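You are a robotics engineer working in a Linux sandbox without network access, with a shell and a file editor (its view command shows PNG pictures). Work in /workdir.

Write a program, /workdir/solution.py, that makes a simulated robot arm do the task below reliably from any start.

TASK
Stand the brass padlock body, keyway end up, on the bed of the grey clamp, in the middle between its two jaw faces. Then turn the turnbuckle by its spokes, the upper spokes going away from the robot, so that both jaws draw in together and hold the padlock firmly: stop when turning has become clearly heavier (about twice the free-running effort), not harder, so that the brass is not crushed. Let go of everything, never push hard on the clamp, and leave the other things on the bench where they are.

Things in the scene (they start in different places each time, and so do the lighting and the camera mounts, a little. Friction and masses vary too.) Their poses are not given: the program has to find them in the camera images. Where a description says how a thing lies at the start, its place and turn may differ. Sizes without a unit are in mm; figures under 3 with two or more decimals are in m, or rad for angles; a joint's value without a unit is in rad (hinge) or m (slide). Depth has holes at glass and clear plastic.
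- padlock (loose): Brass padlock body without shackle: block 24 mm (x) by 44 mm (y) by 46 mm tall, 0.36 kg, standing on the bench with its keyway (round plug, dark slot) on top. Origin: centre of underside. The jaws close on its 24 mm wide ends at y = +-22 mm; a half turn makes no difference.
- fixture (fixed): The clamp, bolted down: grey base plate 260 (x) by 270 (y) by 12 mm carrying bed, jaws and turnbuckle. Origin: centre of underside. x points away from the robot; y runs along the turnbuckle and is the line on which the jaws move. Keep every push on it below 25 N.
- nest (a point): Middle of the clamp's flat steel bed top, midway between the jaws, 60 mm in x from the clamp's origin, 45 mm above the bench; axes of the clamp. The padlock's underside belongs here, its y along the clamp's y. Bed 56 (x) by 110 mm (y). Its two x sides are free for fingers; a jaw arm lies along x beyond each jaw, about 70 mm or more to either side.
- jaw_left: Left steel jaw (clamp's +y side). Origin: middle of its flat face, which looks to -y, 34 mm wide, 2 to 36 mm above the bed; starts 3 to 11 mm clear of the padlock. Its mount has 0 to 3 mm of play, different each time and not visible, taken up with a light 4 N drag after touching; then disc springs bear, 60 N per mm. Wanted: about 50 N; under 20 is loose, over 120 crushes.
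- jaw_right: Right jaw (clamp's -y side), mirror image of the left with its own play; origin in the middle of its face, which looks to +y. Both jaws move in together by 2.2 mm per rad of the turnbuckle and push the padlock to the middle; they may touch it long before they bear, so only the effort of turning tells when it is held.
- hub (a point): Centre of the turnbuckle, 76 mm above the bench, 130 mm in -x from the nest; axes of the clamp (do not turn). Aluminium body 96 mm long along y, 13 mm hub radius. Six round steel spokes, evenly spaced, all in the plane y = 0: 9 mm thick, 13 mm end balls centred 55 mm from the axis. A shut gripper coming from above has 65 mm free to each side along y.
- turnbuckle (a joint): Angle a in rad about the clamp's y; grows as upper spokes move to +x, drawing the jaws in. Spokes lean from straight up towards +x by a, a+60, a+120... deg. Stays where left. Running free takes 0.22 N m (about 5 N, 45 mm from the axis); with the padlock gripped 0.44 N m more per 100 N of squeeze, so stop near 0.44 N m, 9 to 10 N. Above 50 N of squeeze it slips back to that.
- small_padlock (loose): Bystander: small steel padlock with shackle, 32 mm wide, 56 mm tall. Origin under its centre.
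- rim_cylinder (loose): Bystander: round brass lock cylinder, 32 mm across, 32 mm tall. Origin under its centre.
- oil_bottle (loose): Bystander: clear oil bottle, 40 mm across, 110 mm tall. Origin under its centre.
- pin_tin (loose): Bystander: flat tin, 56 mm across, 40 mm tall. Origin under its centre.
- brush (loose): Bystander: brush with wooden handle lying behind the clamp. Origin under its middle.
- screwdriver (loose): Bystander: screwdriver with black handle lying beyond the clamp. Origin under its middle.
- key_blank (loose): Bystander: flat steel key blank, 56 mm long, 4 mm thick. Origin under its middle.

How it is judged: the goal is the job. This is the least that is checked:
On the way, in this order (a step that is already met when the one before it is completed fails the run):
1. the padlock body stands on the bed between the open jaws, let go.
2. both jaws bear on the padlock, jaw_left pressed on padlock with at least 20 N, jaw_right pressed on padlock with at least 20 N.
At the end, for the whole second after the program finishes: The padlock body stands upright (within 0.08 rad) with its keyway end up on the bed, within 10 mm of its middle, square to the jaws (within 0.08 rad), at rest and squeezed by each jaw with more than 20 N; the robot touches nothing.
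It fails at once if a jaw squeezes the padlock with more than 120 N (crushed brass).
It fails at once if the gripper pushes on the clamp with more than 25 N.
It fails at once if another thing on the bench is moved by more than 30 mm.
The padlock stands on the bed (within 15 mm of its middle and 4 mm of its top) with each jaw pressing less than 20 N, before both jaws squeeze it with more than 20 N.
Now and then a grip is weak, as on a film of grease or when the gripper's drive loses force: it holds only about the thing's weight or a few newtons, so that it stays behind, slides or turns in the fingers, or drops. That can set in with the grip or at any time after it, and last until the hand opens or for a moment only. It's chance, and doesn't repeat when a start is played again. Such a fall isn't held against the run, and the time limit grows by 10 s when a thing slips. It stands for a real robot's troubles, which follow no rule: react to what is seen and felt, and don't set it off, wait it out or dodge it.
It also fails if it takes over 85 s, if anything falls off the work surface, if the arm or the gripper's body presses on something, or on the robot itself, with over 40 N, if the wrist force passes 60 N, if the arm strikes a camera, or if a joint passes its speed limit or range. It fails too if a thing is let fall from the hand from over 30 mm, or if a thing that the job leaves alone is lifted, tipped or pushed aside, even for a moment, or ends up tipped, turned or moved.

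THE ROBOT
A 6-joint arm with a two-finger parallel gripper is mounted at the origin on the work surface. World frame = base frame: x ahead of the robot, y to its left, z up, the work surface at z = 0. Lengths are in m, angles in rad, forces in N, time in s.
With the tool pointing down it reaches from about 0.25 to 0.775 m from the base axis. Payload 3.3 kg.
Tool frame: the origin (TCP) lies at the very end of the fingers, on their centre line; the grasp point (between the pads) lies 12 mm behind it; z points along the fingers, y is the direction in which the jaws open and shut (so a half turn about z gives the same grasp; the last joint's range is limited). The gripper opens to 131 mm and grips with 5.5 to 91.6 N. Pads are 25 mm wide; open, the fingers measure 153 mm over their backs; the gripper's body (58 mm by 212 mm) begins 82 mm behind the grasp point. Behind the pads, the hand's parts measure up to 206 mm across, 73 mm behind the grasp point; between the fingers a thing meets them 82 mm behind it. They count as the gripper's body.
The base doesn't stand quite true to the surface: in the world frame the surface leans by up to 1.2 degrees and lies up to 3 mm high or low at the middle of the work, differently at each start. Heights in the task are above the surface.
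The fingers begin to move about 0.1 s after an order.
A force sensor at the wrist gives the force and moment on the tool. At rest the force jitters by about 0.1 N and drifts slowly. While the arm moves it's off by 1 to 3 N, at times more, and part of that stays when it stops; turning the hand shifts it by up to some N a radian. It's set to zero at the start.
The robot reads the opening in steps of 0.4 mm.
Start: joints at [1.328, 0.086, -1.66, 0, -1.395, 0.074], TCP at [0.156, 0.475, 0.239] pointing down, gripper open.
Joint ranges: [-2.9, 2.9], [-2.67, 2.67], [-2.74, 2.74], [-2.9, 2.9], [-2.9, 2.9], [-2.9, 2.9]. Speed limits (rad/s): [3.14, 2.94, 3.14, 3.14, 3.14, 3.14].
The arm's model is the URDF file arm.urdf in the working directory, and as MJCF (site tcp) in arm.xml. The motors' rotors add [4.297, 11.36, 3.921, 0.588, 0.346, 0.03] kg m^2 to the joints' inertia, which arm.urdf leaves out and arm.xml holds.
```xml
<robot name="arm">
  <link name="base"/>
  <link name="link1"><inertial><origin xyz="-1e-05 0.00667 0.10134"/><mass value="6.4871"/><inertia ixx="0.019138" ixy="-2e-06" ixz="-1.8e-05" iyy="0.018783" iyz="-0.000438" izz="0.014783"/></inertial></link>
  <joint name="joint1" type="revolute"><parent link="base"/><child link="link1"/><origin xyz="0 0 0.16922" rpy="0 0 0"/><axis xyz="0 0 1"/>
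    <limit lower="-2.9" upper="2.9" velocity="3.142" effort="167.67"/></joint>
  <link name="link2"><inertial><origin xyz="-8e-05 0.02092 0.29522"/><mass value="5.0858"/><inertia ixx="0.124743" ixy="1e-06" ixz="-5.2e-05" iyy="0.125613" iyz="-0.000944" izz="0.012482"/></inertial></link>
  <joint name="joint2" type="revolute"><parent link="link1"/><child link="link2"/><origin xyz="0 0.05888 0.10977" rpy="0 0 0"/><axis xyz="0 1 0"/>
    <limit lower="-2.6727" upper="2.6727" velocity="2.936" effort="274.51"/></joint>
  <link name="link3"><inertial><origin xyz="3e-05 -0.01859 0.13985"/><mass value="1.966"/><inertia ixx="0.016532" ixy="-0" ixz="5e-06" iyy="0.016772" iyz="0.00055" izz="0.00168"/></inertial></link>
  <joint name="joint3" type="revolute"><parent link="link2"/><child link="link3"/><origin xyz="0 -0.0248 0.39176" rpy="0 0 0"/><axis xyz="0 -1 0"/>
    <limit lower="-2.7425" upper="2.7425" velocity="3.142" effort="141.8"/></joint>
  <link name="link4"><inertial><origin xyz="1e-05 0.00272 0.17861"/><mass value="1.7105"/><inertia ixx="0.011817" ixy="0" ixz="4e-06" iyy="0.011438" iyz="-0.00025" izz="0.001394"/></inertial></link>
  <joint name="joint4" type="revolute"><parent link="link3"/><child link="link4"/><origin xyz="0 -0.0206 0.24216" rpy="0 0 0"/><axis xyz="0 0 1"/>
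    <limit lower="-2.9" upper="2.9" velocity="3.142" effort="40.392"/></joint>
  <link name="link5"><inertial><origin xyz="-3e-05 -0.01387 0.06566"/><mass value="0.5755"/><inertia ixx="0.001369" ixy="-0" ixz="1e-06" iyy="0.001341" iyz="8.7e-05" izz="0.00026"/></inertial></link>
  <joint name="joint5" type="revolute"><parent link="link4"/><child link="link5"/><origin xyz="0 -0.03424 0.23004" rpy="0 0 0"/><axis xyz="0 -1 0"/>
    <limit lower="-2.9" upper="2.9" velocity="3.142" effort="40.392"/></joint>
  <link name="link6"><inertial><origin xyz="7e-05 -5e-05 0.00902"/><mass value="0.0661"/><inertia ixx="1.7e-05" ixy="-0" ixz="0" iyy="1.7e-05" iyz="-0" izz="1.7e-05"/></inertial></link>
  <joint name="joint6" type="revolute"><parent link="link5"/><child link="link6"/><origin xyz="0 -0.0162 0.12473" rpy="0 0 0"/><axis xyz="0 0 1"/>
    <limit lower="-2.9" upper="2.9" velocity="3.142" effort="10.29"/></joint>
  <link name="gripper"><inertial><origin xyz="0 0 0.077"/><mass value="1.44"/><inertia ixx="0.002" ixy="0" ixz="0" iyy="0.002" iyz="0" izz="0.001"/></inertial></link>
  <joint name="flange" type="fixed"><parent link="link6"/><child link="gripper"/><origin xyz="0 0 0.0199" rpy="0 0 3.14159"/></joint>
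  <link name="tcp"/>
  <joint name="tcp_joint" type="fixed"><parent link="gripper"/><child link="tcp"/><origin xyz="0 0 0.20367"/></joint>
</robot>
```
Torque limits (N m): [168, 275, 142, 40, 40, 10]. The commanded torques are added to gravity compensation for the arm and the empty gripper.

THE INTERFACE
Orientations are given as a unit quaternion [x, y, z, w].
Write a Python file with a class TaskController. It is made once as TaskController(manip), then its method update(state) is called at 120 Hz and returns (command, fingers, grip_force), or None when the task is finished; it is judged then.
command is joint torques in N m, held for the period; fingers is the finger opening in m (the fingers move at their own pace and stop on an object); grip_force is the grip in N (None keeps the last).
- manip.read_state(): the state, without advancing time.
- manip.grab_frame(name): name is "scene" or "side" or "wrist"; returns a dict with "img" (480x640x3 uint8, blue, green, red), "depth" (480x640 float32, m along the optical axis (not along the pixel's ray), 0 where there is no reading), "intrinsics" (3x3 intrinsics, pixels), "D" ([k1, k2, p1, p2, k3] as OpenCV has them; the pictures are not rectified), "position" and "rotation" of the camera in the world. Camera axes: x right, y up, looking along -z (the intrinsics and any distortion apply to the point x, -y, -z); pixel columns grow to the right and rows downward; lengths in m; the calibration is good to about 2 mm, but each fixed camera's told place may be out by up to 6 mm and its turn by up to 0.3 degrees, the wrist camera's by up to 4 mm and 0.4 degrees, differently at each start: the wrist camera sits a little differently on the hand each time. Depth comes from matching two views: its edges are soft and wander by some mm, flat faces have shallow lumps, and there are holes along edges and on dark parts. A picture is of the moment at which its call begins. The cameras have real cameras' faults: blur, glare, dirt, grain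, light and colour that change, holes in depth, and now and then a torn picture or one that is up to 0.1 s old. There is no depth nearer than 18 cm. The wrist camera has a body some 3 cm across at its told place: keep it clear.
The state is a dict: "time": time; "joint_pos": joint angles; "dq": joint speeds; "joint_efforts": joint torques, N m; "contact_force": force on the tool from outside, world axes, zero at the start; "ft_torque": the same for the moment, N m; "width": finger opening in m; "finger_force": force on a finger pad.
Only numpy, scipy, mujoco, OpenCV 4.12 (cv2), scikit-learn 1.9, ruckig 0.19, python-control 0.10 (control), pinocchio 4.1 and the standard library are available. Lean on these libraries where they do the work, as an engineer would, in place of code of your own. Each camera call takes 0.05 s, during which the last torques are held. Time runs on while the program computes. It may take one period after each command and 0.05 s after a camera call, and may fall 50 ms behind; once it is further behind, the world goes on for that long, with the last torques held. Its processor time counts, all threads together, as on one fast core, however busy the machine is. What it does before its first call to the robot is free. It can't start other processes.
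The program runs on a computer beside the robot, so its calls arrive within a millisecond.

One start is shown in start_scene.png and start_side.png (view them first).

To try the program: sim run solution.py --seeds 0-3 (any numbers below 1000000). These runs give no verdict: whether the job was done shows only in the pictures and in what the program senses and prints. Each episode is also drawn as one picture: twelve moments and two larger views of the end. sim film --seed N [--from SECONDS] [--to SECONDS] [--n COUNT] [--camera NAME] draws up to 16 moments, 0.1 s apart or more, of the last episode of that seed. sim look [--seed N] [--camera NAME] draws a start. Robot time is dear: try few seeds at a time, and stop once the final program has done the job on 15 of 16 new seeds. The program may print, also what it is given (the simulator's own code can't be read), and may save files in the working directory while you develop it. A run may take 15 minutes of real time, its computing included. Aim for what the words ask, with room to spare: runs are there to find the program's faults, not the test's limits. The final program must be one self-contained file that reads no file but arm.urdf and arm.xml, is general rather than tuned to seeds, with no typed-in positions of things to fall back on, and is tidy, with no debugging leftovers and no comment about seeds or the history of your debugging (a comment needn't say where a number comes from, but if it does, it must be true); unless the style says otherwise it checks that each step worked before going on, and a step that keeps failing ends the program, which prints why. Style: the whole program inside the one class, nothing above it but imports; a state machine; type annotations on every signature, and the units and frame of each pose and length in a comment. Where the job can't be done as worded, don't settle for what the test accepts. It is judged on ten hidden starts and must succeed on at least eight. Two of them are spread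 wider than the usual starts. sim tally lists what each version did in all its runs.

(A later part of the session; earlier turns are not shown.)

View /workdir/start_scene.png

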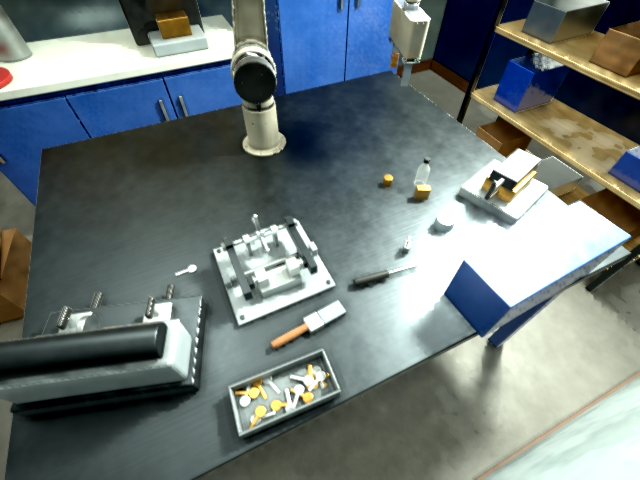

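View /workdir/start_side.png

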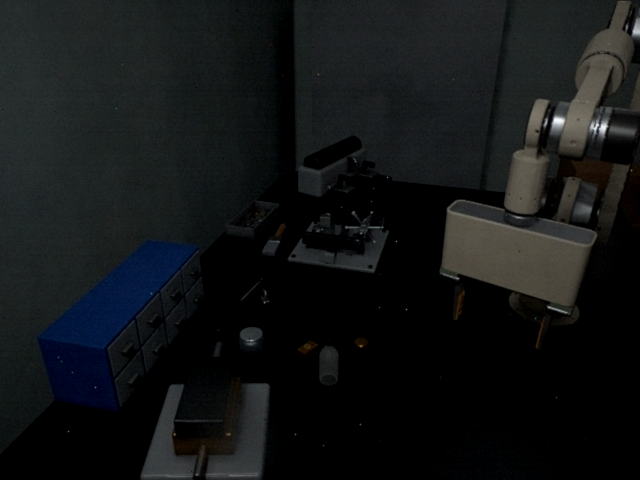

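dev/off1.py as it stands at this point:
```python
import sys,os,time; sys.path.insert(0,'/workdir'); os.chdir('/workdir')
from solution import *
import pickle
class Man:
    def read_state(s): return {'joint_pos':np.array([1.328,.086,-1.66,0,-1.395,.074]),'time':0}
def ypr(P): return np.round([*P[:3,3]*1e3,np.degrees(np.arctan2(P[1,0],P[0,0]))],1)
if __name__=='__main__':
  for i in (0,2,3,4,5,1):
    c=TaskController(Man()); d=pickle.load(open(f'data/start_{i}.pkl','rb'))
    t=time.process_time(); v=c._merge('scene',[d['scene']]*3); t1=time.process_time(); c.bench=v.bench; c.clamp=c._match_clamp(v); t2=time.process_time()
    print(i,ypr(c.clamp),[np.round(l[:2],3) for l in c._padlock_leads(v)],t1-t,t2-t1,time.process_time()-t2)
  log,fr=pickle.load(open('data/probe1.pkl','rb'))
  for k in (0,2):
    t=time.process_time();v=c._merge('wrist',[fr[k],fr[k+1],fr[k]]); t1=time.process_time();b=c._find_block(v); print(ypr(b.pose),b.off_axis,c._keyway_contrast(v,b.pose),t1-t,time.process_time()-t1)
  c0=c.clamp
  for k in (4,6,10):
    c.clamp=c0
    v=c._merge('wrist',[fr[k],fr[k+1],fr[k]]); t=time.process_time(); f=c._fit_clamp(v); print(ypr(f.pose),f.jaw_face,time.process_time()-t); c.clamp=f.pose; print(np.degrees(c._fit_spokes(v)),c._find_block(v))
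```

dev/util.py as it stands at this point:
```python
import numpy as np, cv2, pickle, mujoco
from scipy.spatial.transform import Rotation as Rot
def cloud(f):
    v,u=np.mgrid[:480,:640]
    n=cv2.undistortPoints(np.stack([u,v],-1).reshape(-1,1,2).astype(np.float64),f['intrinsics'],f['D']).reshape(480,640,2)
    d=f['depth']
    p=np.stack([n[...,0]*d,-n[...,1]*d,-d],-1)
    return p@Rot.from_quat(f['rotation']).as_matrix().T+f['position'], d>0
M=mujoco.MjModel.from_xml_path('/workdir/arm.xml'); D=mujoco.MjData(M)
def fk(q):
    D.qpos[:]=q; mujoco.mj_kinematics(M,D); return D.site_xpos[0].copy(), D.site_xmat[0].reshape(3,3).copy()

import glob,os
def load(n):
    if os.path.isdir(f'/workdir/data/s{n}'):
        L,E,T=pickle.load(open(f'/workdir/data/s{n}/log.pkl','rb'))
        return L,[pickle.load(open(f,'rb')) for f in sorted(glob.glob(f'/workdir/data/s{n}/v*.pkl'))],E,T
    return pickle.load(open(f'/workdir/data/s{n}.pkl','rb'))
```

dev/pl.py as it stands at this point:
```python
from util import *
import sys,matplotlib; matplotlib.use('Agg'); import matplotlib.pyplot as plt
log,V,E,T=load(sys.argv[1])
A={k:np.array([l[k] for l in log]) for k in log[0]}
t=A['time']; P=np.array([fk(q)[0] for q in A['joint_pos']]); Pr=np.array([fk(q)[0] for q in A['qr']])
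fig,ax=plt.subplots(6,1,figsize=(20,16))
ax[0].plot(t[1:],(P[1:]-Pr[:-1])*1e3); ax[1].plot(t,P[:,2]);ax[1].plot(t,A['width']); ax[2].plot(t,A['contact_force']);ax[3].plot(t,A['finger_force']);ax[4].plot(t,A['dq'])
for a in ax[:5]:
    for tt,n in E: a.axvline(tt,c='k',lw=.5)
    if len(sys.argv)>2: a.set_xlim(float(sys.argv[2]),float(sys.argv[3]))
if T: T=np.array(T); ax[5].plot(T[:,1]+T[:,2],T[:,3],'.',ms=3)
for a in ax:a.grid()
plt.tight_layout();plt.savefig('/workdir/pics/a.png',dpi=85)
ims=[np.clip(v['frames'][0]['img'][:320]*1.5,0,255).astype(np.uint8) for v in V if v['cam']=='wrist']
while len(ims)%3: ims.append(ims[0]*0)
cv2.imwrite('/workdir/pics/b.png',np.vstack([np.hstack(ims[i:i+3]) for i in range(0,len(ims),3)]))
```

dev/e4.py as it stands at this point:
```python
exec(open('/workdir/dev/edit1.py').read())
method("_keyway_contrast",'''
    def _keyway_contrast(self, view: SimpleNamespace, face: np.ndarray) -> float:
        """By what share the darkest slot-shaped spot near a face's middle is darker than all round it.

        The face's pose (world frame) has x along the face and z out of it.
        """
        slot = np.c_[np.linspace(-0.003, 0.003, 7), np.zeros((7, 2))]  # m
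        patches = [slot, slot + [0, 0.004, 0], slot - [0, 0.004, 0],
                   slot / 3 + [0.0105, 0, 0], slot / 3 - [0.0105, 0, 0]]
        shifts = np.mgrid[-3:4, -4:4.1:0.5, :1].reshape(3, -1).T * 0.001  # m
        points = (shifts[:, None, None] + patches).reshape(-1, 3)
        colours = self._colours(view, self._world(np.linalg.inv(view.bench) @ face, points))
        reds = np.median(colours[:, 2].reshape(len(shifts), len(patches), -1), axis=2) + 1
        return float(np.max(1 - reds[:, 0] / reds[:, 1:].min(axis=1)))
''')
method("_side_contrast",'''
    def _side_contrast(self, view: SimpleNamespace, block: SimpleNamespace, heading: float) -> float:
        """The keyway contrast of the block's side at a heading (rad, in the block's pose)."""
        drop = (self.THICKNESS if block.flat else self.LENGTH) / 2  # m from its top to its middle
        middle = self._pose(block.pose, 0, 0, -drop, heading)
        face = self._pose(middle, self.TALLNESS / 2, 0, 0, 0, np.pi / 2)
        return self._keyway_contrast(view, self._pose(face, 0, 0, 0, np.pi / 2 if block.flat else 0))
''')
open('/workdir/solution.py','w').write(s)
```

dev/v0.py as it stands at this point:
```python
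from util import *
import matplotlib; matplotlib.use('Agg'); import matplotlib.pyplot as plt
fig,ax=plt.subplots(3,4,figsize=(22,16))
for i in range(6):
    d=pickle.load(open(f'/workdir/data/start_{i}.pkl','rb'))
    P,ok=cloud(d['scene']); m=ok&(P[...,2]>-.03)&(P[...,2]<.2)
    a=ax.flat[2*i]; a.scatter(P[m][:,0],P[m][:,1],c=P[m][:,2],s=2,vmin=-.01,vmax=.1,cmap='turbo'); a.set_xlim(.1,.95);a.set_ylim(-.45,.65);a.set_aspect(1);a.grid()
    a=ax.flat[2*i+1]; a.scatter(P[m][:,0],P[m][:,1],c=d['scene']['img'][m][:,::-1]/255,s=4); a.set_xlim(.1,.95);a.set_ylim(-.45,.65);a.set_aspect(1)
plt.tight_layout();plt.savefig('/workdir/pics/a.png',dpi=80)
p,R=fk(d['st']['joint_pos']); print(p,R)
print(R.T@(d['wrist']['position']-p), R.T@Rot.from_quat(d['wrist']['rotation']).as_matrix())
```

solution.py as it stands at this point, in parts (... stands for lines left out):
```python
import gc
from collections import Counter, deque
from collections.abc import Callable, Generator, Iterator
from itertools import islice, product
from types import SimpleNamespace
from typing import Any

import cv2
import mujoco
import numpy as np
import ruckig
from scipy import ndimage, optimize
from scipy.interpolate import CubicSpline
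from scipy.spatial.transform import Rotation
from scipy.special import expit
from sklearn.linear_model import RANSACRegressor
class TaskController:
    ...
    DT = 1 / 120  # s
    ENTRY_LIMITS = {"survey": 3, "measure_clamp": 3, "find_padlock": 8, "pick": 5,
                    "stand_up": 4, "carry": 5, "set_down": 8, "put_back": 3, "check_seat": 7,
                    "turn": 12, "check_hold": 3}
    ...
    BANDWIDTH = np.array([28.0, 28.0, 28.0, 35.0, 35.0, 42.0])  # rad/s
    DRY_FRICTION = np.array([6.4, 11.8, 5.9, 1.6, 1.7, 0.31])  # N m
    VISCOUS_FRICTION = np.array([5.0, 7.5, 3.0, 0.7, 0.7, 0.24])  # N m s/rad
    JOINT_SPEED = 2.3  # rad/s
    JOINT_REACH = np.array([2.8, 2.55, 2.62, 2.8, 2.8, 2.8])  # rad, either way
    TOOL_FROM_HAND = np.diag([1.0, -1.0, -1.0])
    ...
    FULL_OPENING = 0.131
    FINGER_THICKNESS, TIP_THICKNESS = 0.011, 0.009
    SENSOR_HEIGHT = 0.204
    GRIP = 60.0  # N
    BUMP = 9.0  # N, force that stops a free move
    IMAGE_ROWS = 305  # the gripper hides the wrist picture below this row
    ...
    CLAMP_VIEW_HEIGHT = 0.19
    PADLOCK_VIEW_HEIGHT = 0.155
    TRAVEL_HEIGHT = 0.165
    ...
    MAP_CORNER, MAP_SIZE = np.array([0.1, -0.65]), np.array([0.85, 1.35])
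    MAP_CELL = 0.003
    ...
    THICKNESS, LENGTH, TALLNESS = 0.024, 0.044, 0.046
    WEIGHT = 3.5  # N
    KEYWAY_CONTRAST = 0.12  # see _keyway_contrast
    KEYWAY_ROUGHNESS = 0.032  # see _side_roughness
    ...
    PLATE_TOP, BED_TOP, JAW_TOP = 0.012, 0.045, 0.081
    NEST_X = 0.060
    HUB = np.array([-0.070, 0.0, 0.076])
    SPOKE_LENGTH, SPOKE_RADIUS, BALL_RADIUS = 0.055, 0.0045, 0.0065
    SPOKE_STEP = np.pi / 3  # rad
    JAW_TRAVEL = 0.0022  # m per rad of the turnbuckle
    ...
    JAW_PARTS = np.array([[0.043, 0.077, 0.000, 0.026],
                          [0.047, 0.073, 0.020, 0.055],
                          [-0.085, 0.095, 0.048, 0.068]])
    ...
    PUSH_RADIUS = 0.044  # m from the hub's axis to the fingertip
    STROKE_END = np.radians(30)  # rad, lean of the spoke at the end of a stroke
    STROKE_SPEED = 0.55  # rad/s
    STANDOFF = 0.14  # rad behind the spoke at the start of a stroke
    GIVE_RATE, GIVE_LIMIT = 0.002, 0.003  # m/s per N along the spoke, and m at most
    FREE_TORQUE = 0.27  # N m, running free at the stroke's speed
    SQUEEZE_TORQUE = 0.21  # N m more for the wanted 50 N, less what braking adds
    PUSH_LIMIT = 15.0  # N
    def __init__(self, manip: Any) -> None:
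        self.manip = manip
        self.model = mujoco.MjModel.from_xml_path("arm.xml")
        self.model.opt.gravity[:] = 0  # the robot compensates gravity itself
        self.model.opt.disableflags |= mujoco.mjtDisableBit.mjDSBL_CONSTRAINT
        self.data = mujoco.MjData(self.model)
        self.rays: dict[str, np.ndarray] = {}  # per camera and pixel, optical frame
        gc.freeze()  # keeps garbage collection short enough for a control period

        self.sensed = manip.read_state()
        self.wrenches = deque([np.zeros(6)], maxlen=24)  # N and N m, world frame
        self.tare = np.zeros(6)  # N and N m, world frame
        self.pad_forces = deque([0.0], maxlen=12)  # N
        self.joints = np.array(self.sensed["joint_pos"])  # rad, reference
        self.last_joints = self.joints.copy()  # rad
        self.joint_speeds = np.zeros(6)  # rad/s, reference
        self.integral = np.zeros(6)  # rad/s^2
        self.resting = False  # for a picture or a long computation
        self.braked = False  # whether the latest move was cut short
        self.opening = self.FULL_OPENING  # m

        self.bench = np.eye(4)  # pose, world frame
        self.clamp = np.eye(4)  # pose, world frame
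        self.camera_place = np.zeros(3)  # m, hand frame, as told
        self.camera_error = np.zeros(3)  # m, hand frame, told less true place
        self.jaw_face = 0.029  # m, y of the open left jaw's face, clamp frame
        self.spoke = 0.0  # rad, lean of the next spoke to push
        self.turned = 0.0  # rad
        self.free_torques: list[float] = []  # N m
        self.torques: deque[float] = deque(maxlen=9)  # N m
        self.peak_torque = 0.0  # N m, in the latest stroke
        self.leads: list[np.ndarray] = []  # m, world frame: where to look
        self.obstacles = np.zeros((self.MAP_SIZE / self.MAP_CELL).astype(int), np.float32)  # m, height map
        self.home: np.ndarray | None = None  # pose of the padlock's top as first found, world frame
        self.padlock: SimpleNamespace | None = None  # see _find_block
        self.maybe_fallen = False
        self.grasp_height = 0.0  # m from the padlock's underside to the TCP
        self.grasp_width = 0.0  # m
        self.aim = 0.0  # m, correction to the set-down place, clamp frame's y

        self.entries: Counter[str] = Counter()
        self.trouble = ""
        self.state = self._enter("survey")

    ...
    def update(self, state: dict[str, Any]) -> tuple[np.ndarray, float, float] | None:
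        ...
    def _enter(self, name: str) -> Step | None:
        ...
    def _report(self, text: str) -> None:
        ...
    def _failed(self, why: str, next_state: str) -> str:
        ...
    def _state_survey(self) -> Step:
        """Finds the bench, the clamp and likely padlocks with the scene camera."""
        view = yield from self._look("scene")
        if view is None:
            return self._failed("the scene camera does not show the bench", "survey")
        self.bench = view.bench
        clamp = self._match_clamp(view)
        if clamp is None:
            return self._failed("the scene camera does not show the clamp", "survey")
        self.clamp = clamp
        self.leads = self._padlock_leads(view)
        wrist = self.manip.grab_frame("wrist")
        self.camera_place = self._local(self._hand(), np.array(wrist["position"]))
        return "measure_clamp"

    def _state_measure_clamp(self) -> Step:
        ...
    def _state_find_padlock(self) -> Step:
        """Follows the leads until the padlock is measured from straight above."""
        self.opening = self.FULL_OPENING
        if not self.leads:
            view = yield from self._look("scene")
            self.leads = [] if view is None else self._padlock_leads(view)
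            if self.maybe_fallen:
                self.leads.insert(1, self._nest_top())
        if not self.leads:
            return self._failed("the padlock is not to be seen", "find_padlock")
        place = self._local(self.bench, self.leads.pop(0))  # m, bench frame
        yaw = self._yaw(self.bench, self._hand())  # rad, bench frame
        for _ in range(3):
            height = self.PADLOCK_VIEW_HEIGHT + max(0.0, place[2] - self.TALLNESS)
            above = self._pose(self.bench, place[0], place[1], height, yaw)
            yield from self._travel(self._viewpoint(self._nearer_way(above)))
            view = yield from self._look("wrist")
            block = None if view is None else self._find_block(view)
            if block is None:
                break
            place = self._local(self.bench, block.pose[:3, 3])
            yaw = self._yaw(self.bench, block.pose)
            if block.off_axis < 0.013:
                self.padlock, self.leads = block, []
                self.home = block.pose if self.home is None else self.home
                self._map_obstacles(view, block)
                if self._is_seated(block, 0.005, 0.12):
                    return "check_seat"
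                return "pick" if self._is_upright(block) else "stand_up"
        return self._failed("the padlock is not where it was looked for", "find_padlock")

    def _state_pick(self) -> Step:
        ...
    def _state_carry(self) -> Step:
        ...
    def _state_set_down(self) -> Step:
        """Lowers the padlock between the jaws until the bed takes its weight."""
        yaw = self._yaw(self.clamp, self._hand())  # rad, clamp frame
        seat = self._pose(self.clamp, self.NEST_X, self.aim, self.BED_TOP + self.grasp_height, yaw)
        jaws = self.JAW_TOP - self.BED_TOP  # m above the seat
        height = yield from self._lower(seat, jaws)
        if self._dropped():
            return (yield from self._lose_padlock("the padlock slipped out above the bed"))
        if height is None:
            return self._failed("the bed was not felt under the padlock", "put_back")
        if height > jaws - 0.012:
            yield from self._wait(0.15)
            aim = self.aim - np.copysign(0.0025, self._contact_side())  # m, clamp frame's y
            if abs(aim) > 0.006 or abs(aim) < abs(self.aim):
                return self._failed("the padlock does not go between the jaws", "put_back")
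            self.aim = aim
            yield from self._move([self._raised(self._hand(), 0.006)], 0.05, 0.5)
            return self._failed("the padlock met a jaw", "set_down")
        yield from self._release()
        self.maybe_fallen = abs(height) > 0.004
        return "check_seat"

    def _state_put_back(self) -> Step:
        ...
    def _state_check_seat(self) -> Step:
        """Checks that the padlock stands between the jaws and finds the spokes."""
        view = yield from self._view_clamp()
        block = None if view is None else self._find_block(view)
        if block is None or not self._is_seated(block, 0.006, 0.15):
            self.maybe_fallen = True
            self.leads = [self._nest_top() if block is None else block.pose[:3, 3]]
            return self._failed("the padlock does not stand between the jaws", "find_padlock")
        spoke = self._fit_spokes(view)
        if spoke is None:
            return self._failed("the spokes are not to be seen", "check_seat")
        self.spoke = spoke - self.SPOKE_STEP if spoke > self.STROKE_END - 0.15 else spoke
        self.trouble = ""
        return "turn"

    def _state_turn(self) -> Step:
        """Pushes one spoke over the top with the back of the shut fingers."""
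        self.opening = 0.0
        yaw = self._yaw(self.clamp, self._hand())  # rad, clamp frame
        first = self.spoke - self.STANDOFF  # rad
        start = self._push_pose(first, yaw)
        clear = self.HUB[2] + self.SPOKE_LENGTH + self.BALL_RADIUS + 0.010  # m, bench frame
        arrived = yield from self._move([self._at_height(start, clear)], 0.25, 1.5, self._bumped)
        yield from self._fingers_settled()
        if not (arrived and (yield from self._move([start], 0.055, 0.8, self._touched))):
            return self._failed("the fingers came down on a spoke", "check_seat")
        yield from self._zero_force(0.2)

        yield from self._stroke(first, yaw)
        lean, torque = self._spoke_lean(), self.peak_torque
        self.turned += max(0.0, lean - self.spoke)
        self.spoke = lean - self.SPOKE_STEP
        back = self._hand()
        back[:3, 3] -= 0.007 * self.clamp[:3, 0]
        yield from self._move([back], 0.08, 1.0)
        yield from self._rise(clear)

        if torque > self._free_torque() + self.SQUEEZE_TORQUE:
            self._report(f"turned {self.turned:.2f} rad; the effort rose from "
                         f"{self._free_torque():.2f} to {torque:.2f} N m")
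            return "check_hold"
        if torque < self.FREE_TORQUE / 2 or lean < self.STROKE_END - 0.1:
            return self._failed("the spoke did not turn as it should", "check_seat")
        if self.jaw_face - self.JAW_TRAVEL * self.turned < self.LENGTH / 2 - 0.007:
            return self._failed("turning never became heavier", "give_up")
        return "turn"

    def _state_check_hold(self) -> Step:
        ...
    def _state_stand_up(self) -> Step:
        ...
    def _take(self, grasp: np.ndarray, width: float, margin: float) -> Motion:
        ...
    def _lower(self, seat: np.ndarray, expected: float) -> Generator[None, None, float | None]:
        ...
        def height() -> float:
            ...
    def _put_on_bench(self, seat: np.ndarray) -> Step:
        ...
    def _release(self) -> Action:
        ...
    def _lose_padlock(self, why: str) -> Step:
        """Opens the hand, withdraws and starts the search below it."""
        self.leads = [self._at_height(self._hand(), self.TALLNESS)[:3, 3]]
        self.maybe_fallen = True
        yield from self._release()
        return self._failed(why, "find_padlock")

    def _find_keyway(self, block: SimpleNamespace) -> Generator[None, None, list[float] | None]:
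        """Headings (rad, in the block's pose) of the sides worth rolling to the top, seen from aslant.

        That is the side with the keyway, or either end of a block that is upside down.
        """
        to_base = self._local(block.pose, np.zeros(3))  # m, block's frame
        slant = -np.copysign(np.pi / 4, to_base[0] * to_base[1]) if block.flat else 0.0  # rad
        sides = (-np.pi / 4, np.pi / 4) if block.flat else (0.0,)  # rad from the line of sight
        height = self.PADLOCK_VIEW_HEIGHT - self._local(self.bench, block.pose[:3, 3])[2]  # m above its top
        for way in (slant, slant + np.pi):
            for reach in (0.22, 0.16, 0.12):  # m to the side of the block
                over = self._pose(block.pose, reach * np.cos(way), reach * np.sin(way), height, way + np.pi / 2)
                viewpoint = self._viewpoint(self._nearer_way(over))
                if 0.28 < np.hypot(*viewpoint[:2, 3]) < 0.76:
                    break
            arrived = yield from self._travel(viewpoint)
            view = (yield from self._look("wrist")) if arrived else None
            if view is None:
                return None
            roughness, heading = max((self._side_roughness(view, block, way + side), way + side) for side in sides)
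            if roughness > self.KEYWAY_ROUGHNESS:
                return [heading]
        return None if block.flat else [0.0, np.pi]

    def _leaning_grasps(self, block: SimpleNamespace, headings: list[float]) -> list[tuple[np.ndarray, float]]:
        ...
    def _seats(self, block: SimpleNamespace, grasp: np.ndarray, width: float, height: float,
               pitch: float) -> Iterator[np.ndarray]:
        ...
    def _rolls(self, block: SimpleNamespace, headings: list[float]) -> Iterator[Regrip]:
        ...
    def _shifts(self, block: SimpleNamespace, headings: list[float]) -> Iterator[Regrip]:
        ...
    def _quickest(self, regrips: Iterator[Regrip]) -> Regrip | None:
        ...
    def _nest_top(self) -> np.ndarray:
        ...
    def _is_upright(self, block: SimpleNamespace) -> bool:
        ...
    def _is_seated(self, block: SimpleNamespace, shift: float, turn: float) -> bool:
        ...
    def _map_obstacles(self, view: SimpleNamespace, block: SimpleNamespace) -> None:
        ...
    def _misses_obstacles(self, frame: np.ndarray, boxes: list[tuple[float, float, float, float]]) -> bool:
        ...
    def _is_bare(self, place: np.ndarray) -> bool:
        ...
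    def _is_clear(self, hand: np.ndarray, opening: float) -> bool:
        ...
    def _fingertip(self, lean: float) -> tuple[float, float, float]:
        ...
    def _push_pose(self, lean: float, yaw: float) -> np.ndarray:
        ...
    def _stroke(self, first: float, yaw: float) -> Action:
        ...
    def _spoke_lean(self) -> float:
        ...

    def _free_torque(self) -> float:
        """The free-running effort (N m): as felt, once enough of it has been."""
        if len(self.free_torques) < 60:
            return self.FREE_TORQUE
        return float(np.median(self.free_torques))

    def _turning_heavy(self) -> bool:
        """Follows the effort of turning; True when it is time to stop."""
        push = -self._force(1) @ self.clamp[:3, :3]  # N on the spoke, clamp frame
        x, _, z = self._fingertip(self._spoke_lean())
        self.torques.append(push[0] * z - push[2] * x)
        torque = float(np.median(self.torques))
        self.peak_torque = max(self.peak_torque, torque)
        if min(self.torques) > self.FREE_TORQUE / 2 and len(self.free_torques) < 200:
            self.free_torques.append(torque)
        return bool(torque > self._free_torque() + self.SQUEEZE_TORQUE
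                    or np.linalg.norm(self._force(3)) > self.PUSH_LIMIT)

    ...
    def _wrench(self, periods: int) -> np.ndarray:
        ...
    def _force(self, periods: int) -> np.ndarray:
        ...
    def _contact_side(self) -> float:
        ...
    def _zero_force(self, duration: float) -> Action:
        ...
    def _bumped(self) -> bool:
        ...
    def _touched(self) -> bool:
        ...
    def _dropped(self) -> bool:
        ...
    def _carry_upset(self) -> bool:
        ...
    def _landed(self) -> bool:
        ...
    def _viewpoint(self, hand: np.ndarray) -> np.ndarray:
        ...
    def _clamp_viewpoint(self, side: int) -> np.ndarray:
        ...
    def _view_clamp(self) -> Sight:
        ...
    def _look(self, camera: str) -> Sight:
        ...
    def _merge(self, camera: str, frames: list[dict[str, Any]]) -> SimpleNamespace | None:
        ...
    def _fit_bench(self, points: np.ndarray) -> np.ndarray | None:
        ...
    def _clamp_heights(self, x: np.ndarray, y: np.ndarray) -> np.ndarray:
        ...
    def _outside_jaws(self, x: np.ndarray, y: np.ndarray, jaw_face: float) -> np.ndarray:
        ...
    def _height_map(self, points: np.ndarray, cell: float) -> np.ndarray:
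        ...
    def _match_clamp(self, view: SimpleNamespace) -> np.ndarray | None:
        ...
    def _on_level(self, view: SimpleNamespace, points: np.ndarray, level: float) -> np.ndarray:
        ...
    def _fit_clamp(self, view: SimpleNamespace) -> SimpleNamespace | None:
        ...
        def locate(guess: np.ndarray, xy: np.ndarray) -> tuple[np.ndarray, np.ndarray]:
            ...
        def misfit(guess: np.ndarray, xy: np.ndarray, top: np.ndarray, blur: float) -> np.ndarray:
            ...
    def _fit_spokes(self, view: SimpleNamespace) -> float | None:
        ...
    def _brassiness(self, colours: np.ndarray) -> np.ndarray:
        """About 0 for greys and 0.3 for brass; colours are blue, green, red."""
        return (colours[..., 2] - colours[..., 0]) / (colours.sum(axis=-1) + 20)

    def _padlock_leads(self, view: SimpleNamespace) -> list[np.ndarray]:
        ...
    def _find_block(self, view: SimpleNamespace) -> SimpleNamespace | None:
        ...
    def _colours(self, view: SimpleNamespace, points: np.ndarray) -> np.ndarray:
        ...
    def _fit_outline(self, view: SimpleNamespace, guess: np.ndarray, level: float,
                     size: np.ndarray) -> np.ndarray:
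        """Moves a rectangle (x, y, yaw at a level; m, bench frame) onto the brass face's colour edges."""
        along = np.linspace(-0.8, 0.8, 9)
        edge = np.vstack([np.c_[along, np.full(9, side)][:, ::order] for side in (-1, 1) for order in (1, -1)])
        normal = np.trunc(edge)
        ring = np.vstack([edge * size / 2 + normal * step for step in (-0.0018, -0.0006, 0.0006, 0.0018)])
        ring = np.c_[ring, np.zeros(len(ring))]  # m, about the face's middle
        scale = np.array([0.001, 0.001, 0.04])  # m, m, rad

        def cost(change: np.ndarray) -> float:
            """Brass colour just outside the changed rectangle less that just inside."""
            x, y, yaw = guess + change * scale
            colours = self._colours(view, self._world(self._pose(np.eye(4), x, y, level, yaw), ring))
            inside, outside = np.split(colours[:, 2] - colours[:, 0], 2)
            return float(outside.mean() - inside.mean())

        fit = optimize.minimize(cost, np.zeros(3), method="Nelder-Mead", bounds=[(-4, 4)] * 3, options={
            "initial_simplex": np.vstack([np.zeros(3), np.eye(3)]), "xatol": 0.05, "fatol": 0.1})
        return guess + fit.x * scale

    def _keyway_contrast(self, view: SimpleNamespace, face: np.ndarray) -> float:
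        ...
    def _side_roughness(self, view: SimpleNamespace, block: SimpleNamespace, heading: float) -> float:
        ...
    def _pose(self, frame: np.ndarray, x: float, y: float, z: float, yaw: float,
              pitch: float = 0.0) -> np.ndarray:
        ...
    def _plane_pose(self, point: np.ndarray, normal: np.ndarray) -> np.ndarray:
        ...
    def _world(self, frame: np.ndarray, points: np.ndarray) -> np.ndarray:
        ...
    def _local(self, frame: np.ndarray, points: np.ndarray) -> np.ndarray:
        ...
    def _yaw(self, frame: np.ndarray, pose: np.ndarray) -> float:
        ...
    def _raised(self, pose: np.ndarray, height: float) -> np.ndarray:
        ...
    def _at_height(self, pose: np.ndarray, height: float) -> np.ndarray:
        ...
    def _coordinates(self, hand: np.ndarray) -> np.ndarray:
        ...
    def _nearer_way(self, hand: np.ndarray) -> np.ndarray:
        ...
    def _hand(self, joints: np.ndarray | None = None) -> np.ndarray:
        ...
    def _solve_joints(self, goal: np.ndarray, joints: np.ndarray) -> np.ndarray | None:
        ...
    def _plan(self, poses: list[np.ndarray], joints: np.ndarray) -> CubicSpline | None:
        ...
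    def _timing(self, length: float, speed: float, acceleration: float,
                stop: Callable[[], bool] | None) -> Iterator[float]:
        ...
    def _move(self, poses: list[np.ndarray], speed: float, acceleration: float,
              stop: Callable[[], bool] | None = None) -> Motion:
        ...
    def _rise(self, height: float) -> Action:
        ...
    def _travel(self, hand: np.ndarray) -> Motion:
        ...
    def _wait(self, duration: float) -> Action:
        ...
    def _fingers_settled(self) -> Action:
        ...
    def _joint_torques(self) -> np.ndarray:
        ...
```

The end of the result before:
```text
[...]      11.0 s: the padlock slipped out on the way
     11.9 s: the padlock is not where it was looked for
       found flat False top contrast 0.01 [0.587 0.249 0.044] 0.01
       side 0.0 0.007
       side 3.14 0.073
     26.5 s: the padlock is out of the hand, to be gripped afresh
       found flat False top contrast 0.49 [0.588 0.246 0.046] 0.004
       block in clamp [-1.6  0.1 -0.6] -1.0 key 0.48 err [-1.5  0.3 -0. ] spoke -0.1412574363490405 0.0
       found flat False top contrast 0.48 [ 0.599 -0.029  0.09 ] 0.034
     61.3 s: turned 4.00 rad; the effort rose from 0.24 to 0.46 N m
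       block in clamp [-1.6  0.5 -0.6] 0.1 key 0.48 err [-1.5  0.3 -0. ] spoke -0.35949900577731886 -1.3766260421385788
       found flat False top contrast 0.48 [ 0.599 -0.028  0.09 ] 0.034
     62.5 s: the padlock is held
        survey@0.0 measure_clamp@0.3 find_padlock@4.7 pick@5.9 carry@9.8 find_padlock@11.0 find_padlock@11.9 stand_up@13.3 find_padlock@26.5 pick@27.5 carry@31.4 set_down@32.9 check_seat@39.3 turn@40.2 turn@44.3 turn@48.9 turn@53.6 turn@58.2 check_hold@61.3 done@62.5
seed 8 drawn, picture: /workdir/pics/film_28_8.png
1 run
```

```bash
cd /workdir/dev; cat > v9.py <<'E'
from off1 import *
from util import load
for sd,tg,ts in ((6,10.0,(15.9,17.15,18.25)),(10,9.8,(15.0,16.25,17.35))):
    L,V,E,T=load(sd); c=TaskController(Man()); v=V[3]
    c.joints=v['joints']; c.camera_error=v['err']; c.bench=v['bench']; c.clamp=v['clamp']
    b=c._find_block(c._merge('wrist',v['frames']))
    at=lambda t:min(L,key=lambda l:abs(l['time']-t))
    off=c._local(c._hand(at(tg)['joint_pos']),b.pose[:3,3]); off[2]=0; print('in hand',off.round(4),'jaw',v['jaw'])
    for t in ts:
        l=min((l for l in L if abs(l['time']-t)<.4),key=lambda l:-l['contact_force'][2]); H=c._hand(l['joint_pos'])
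        print(round(l['time'],2),'padlock in clamp',c._local(c.clamp,c._world(H,off)).round(4),'F',((l['contact_force']-l['tare'][:3])@c.clamp[:3,:3]).round(1),'M',((l['ft_torque']-l['tare'][3:])@c.clamp[:3,:3]).round(3))
E
python v9.py; python pl.py 6 9 19
```

View /workdir/pics/a.png

```text
in hand [-0.0081 -0.0005  0.    ] jaw 0.026561381264655463
15.69 padlock in clamp [ 0.0606 -0.0081  0.1047] F [-0.5  0.9  6.5] M [ 0.02  0.12 -0.01]
16.87 padlock in clamp [ 0.0605 -0.0081  0.1047] F [-0.4  0.7  6.7] M [ 0.018  0.132 -0.015]
18.04 padlock in clamp [ 0.0606 -0.0073  0.1047] F [-0.5  0.6  6.5] M [ 0.034  0.165 -0.027]
in hand [ 0.0126 -0.0004  0.    ] jaw 0.027445169398642583
14.68 padlock in clamp [0.0604 0.0125 0.1047] F [-1.  -0.1  6.1] M [0.171 0.23  0.011]
16.06 padlock in clamp [0.0604 0.0125 0.1047] F [-0.7 -0.9  6.8] M [0.019 0.197 0.01 ]
17.16 padlock in clamp [0.0604 0.0117 0.1047] F [-1.3 -0.3  7.2] M [0.104 0.268 0.029]
```

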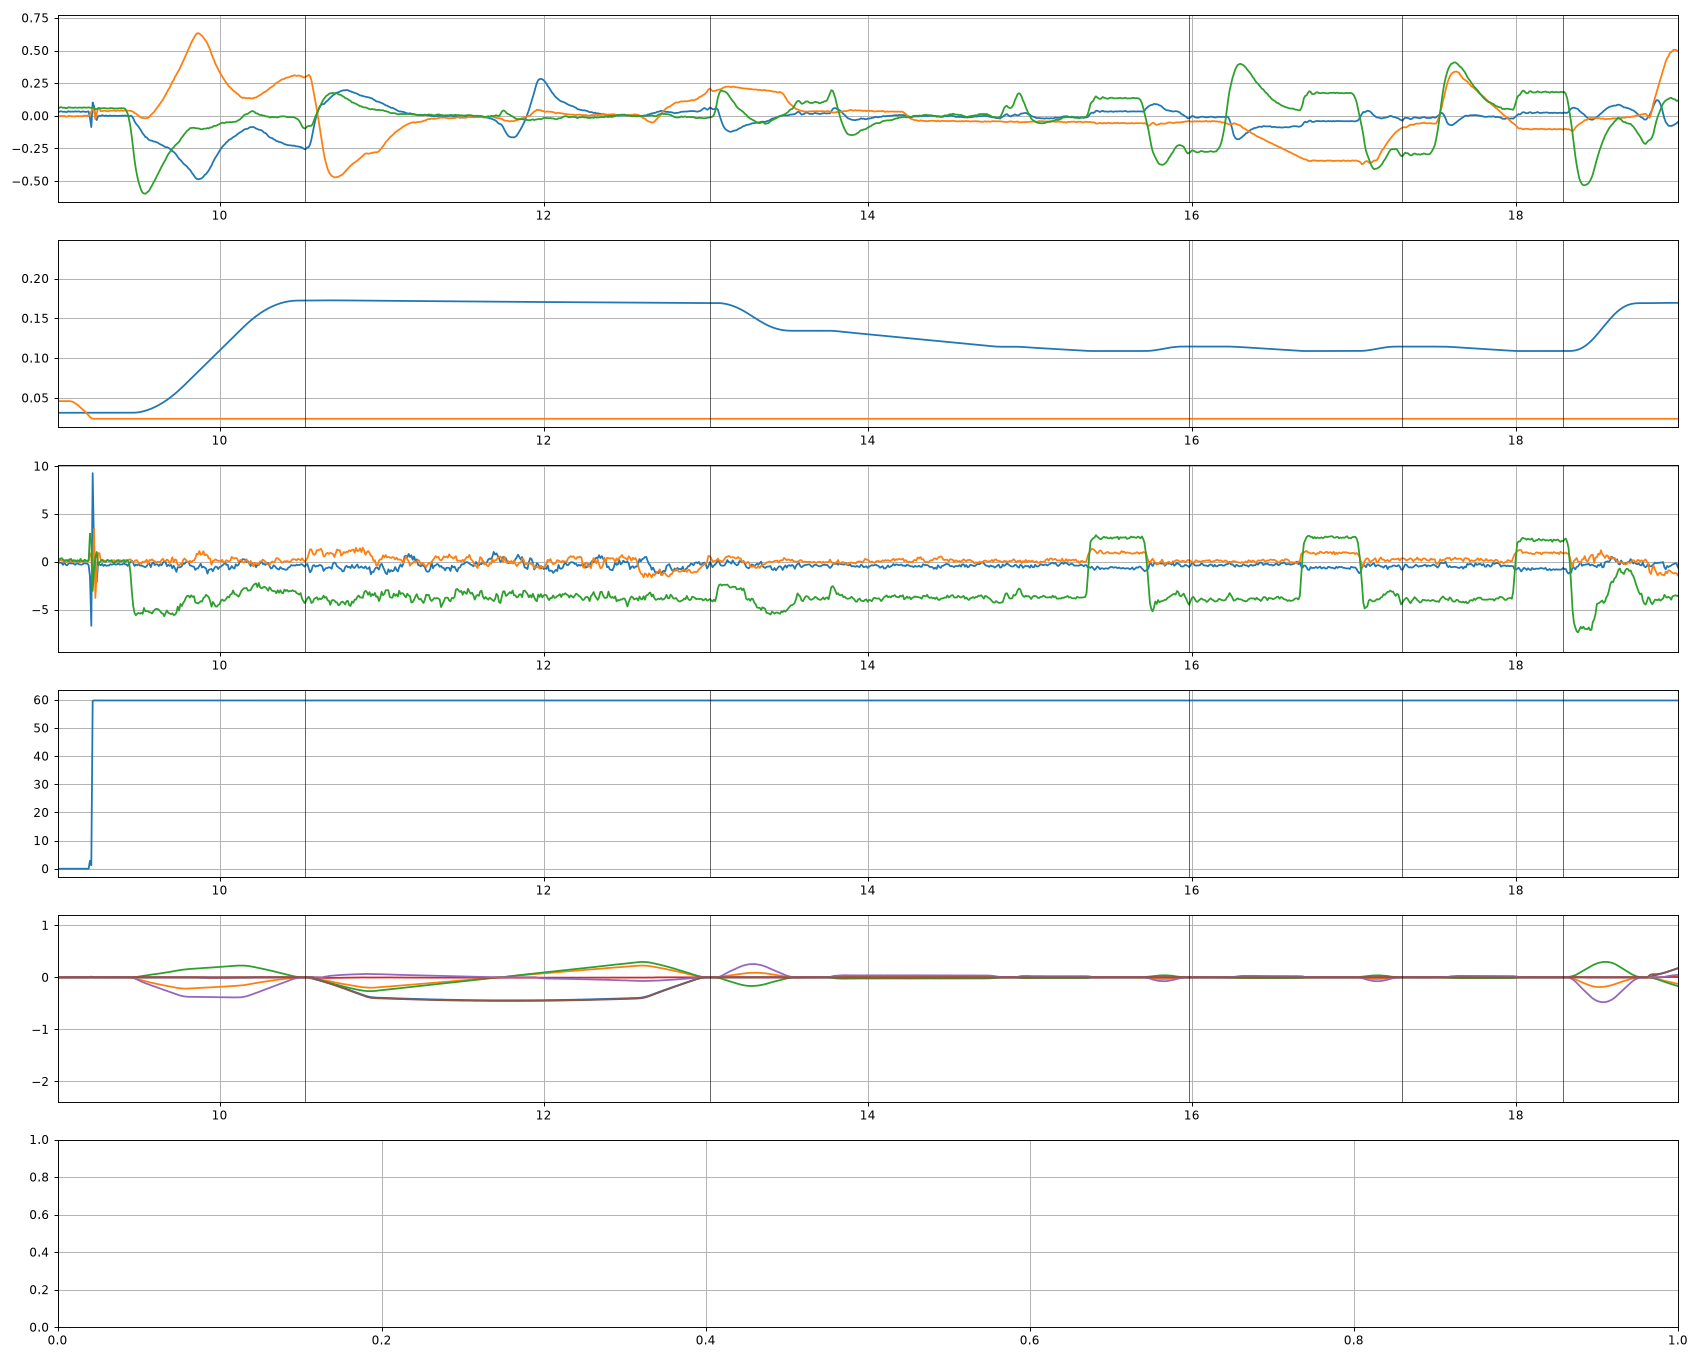

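```bash
cd /workdir; cp solution.py dev/prev.py; cat > dev/e8.py <<'E'
exec(open('/workdir/dev/edit1.py').read())
rep('''            self.aim = aim
            yield from self._move([self._raised(self._hand(), 0.006)], 0.05, 0.5)
''','''            aside = self._raised(self._hand(), 0.007)
            aside[:3, 3] += (aim - self.aim) * self.clamp[:3, 1]
            self.aim = aim
            yield from self._move([self._raised(self._hand(), 0.004), aside], 0.03, 0.5)
''')
rep('''        yield from self._move([back], 0.08, 1.0)
        yield from self._rise(clear)

        if torque > self._free_torque() + self.SQUEEZE_TORQUE:
            self._report(f"turned {self.turned:.2f} rad; the effort rose from "
                         f"{self._free_torque():.2f} to {torque:.2f} N m")
            return "check_hold"
''','''        yield from self._move([back], 0.08, 1.0)
        heavy = torque > self._free_torque() + self.SQUEEZE_TORQUE
        if heavy:  # what the sensor still reads off the spoke was never effort
            yield from self._wait(0.25)
            torque -= self._effort(lean, 15)
        yield from self._rise(clear)

        if heavy and torque < self._free_torque() + 0.75 * self.SQUEEZE_TORQUE:
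            return self._failed("the force sensor drifted during the stroke", "check_seat")
        if heavy:
            self._report(f"turned {self.turned:.2f} rad; the effort rose from "
                         f"{self._free_torque():.2f} to {torque:.2f} N m")
            return "check_hold"
''')
rep('''    def _turning_heavy(self) -> bool:
        """Follows the effort of turning; True when it is time to stop."""
        push = -self._force(1) @ self.clamp[:3, :3]  # N on the spoke, clamp frame
        x, _, z = self._fingertip(self._spoke_lean())
        self.torques.append(push[0] * z - push[2] * x)
''','''    def _effort(self, lean: float, periods: int) -> float:
        """Torque (N m) about the hub of the force felt over the last periods on a spoke of a lean (rad)."""
        push = -self._force(periods) @ self.clamp[:3, :3]  # N on the spoke, clamp frame
        x, _, z = self._fingertip(lean)
        return float(push[0] * z - push[2] * x)

    def _turning_heavy(self) -> bool:
        """Follows the effort of turning; True when it is time to stop."""
        self.torques.append(self._effort(self._spoke_lean(), 1))
''')
rep('''with the scene camera."""
        view = yield from self._look("scene")
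        if view is None:
            return self._failed("the scene camera does not show the bench", "survey")''','''with a fixed camera."""
        view = yield from self._look(next(self.fixed_cameras))
        if view is None:
            return self._failed("the fixed camera does not show the bench", "survey")''')
rep("the scene camera does not show the clamp","the fixed camera does not show the clamp")
rep('''            view = yield from self._look("scene")
''','''            view = yield from self._look(next(self.fixed_cameras))
''')
rep("import islice, product","import cycle, islice, product")
rep("        gc.freeze()",'        self.fixed_cameras = cycle(("scene", "side"))\n        gc.freeze()')
rep('''        self.maybe_fallen = True
        yield from self._release()''','''        self.maybe_fallen = True
        self.fixed_cameras = cycle(("scene", "side"))
        yield from self._release()''')
rep("0.28 < np.hypot(*viewpoint[:2, 3]) < 0.76","0.28 < np.hypot(*viewpoint[:2, 3]) < 0.72")
rep('''        """About 0 for greys and 0.3 for brass; colours are blue, green, red."""
        return (colours[..., 2] - colours[..., 0]) / (colours.sum(axis=-1) + 20)''','''        """About 0 for greys and 0.3 for brass, and halfway where glare hides the colour (blue, green, red)."""
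        warmth = (colours[..., 2] - colours[..., 0]) / (colours.sum(axis=-1) + 20)
        return np.where(colours[..., 2] > 245, np.maximum(warmth, 0.14), warmth)''')
rep('''        def cost(change: np.ndarray) -> float:
            """Brass colour just outside the changed rectangle less that just inside."""
            x, y, yaw = guess + change * scale
            colours = self._colours(view, self._world(self._pose(np.eye(4), x, y, level, yaw), ring))
            inside, outside = np.split(colours[:, 2] - colours[:, 0], 2)
            return float(outside.mean() - inside.mean())
''','''        def colours_at(change: np.ndarray, points: np.ndarray) -> np.ndarray:
            """Warmth and brightness at points (m) about the middle of the changed rectangle."""
            x, y, yaw = guess + change * scale
            colours = self._colours(view, self._world(self._pose(np.eye(4), x, y, level, yaw), points))
            return colours @ np.array([[-1.0, 0.0, 1.0], [0.1, 0.1, 0.1]]).T

        def cost(change: np.ndarray) -> float:
            """Low where the face's colour ends at the changed rectangle; stays put where nothing shows."""
            inside, outside = np.split(np.linalg.norm(colours_at(change, ring) - face_colour, axis=1), 2)
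            return float(inside.mean() - outside.mean() + 0.1 * change @ change)

        face_colour = np.median(colours_at(np.zeros(3), 0.7 * ring), axis=0)''')
rep("onto the brass face's colour edges","onto the face's colour edges")
open('/workdir/solution.py','w').write(s)
E
python dev/e8.py; cat > dev/v10.py <<'E'
from off1 import *
import prev
from util import load
D=[]
for sd in (1,2,3,4,5,6,7,8,9,10):
  L,V,E,T=load(sd); c=TaskController(Man()); p=prev.TaskController(Man())
  for v in V[3:]:
    if v['cam']!='wrist' or v['state']=='stand_up': continue
    for k in (c,p): k.joints=v['joints']; k.camera_error=v['err']; k.bench=v['bench']; k.clamp=v['clamp']
    w=c._merge('wrist',v['frames']); a=c._find_block(w); b=p._find_block(w)
    if (a is None)!=(b is None): print('differ',sd,v['t'])
    if a is None or b is None or a.off_axis>.04: continue
    w.image=np.clip(w.image*4,0,255); g=c._find_block(w)
    D.append([*c._local(b.pose,a.pose[:3,3])[:2]*1e3,*(c._local(b.pose,g.pose[:3,3])[:2]*1e3 if g is not None else (99,99))])
D=np.array(D); print(len(D),'new-old rms/max',D.std(0).round(2),abs(D).max(0).round(2))
for i in range(6):
    c=TaskController(Man()); d=pickle.load(open(f'data/start_{i}.pkl','rb'))
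    for cam in ('scene','side'):
        v=c._merge(cam,[d[cam]]*3)
        if v is None: print(i,cam,None); continue
        m=c._match_clamp(v)
        if m is None: print(i,cam,'no clamp')
        else: c.clamp=m
        print(i,cam,ypr(c.clamp),[np.round(l[:2],2).tolist() for l in c._padlock_leads(v)])
E
cd dev; python v10.py
```

```text
41 new-old rms/max [0.16 0.14 0.84 1.32] [0.41 0.45 2.24 2.69]
0 scene [ 435.  -240.    -9.1  -11.5] [[0.47, 0.29], [0.7, 0.35], [0.34, 0.31], [0.78, -0.03]]
0 side [ 445.  -230.    -3.7  -11.5] [[0.48, 0.3], [0.34, 0.32], [0.7, 0.36], [0.67, 0.26]]
1 scene [629.9 -15.   -2.3  11.5] [[0.49, 0.31], [0.35, 0.28], [0.65, 0.38], [0.65, 0.21]]
1 side [624.9 -10.   -3.9   8.6] [[0.48, 0.32], [0.35, 0.29], [0.64, 0.38], [0.64, 0.2]]
2 scene [ 499.9 -150.    -5.     2.9] [[0.55, 0.16], [0.72, 0.32], [0.37, 0.33], [0.77, -0.22]]
2 side [ 494.9 -150.    -1.8    2.9] [[0.54, 0.17], [0.36, 0.34], [0.67, 0.19], [0.72, 0.33]]
3 scene [545.  -65.   11.3 -11.5] [[0.51, 0.39], [0.69, 0.39], [0.34, 0.3], [0.69, 0.22]]
3 side [540.  -55.    0.8 -14.3] [[0.33, 0.32], [0.7, 0.2], [0.78, -0.1], [0.51, 0.48]]
4 scene [544.9 -50.   12.  -11.5] [[0.45, 0.36], [0.38, 0.29], [0.79, -0.07], [0.71, 0.35]]
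4 side [544.9 -50.   -3.9 -11.5] [[0.44, 0.37], [0.37, 0.3], [0.66, 0.19], [0.79, -0.07]]
5 scene [545.   25.   -1.1  -5.7] [[0.45, 0.25], [0.7, 0.34], [0.4, 0.36], [0.75, 0.08]]
5 side [540.   40.   -2.4  -5.7] [[0.45, 0.26], [0.7, 0.36], [0.4, 0.37], [0.67, 0.22]]
```

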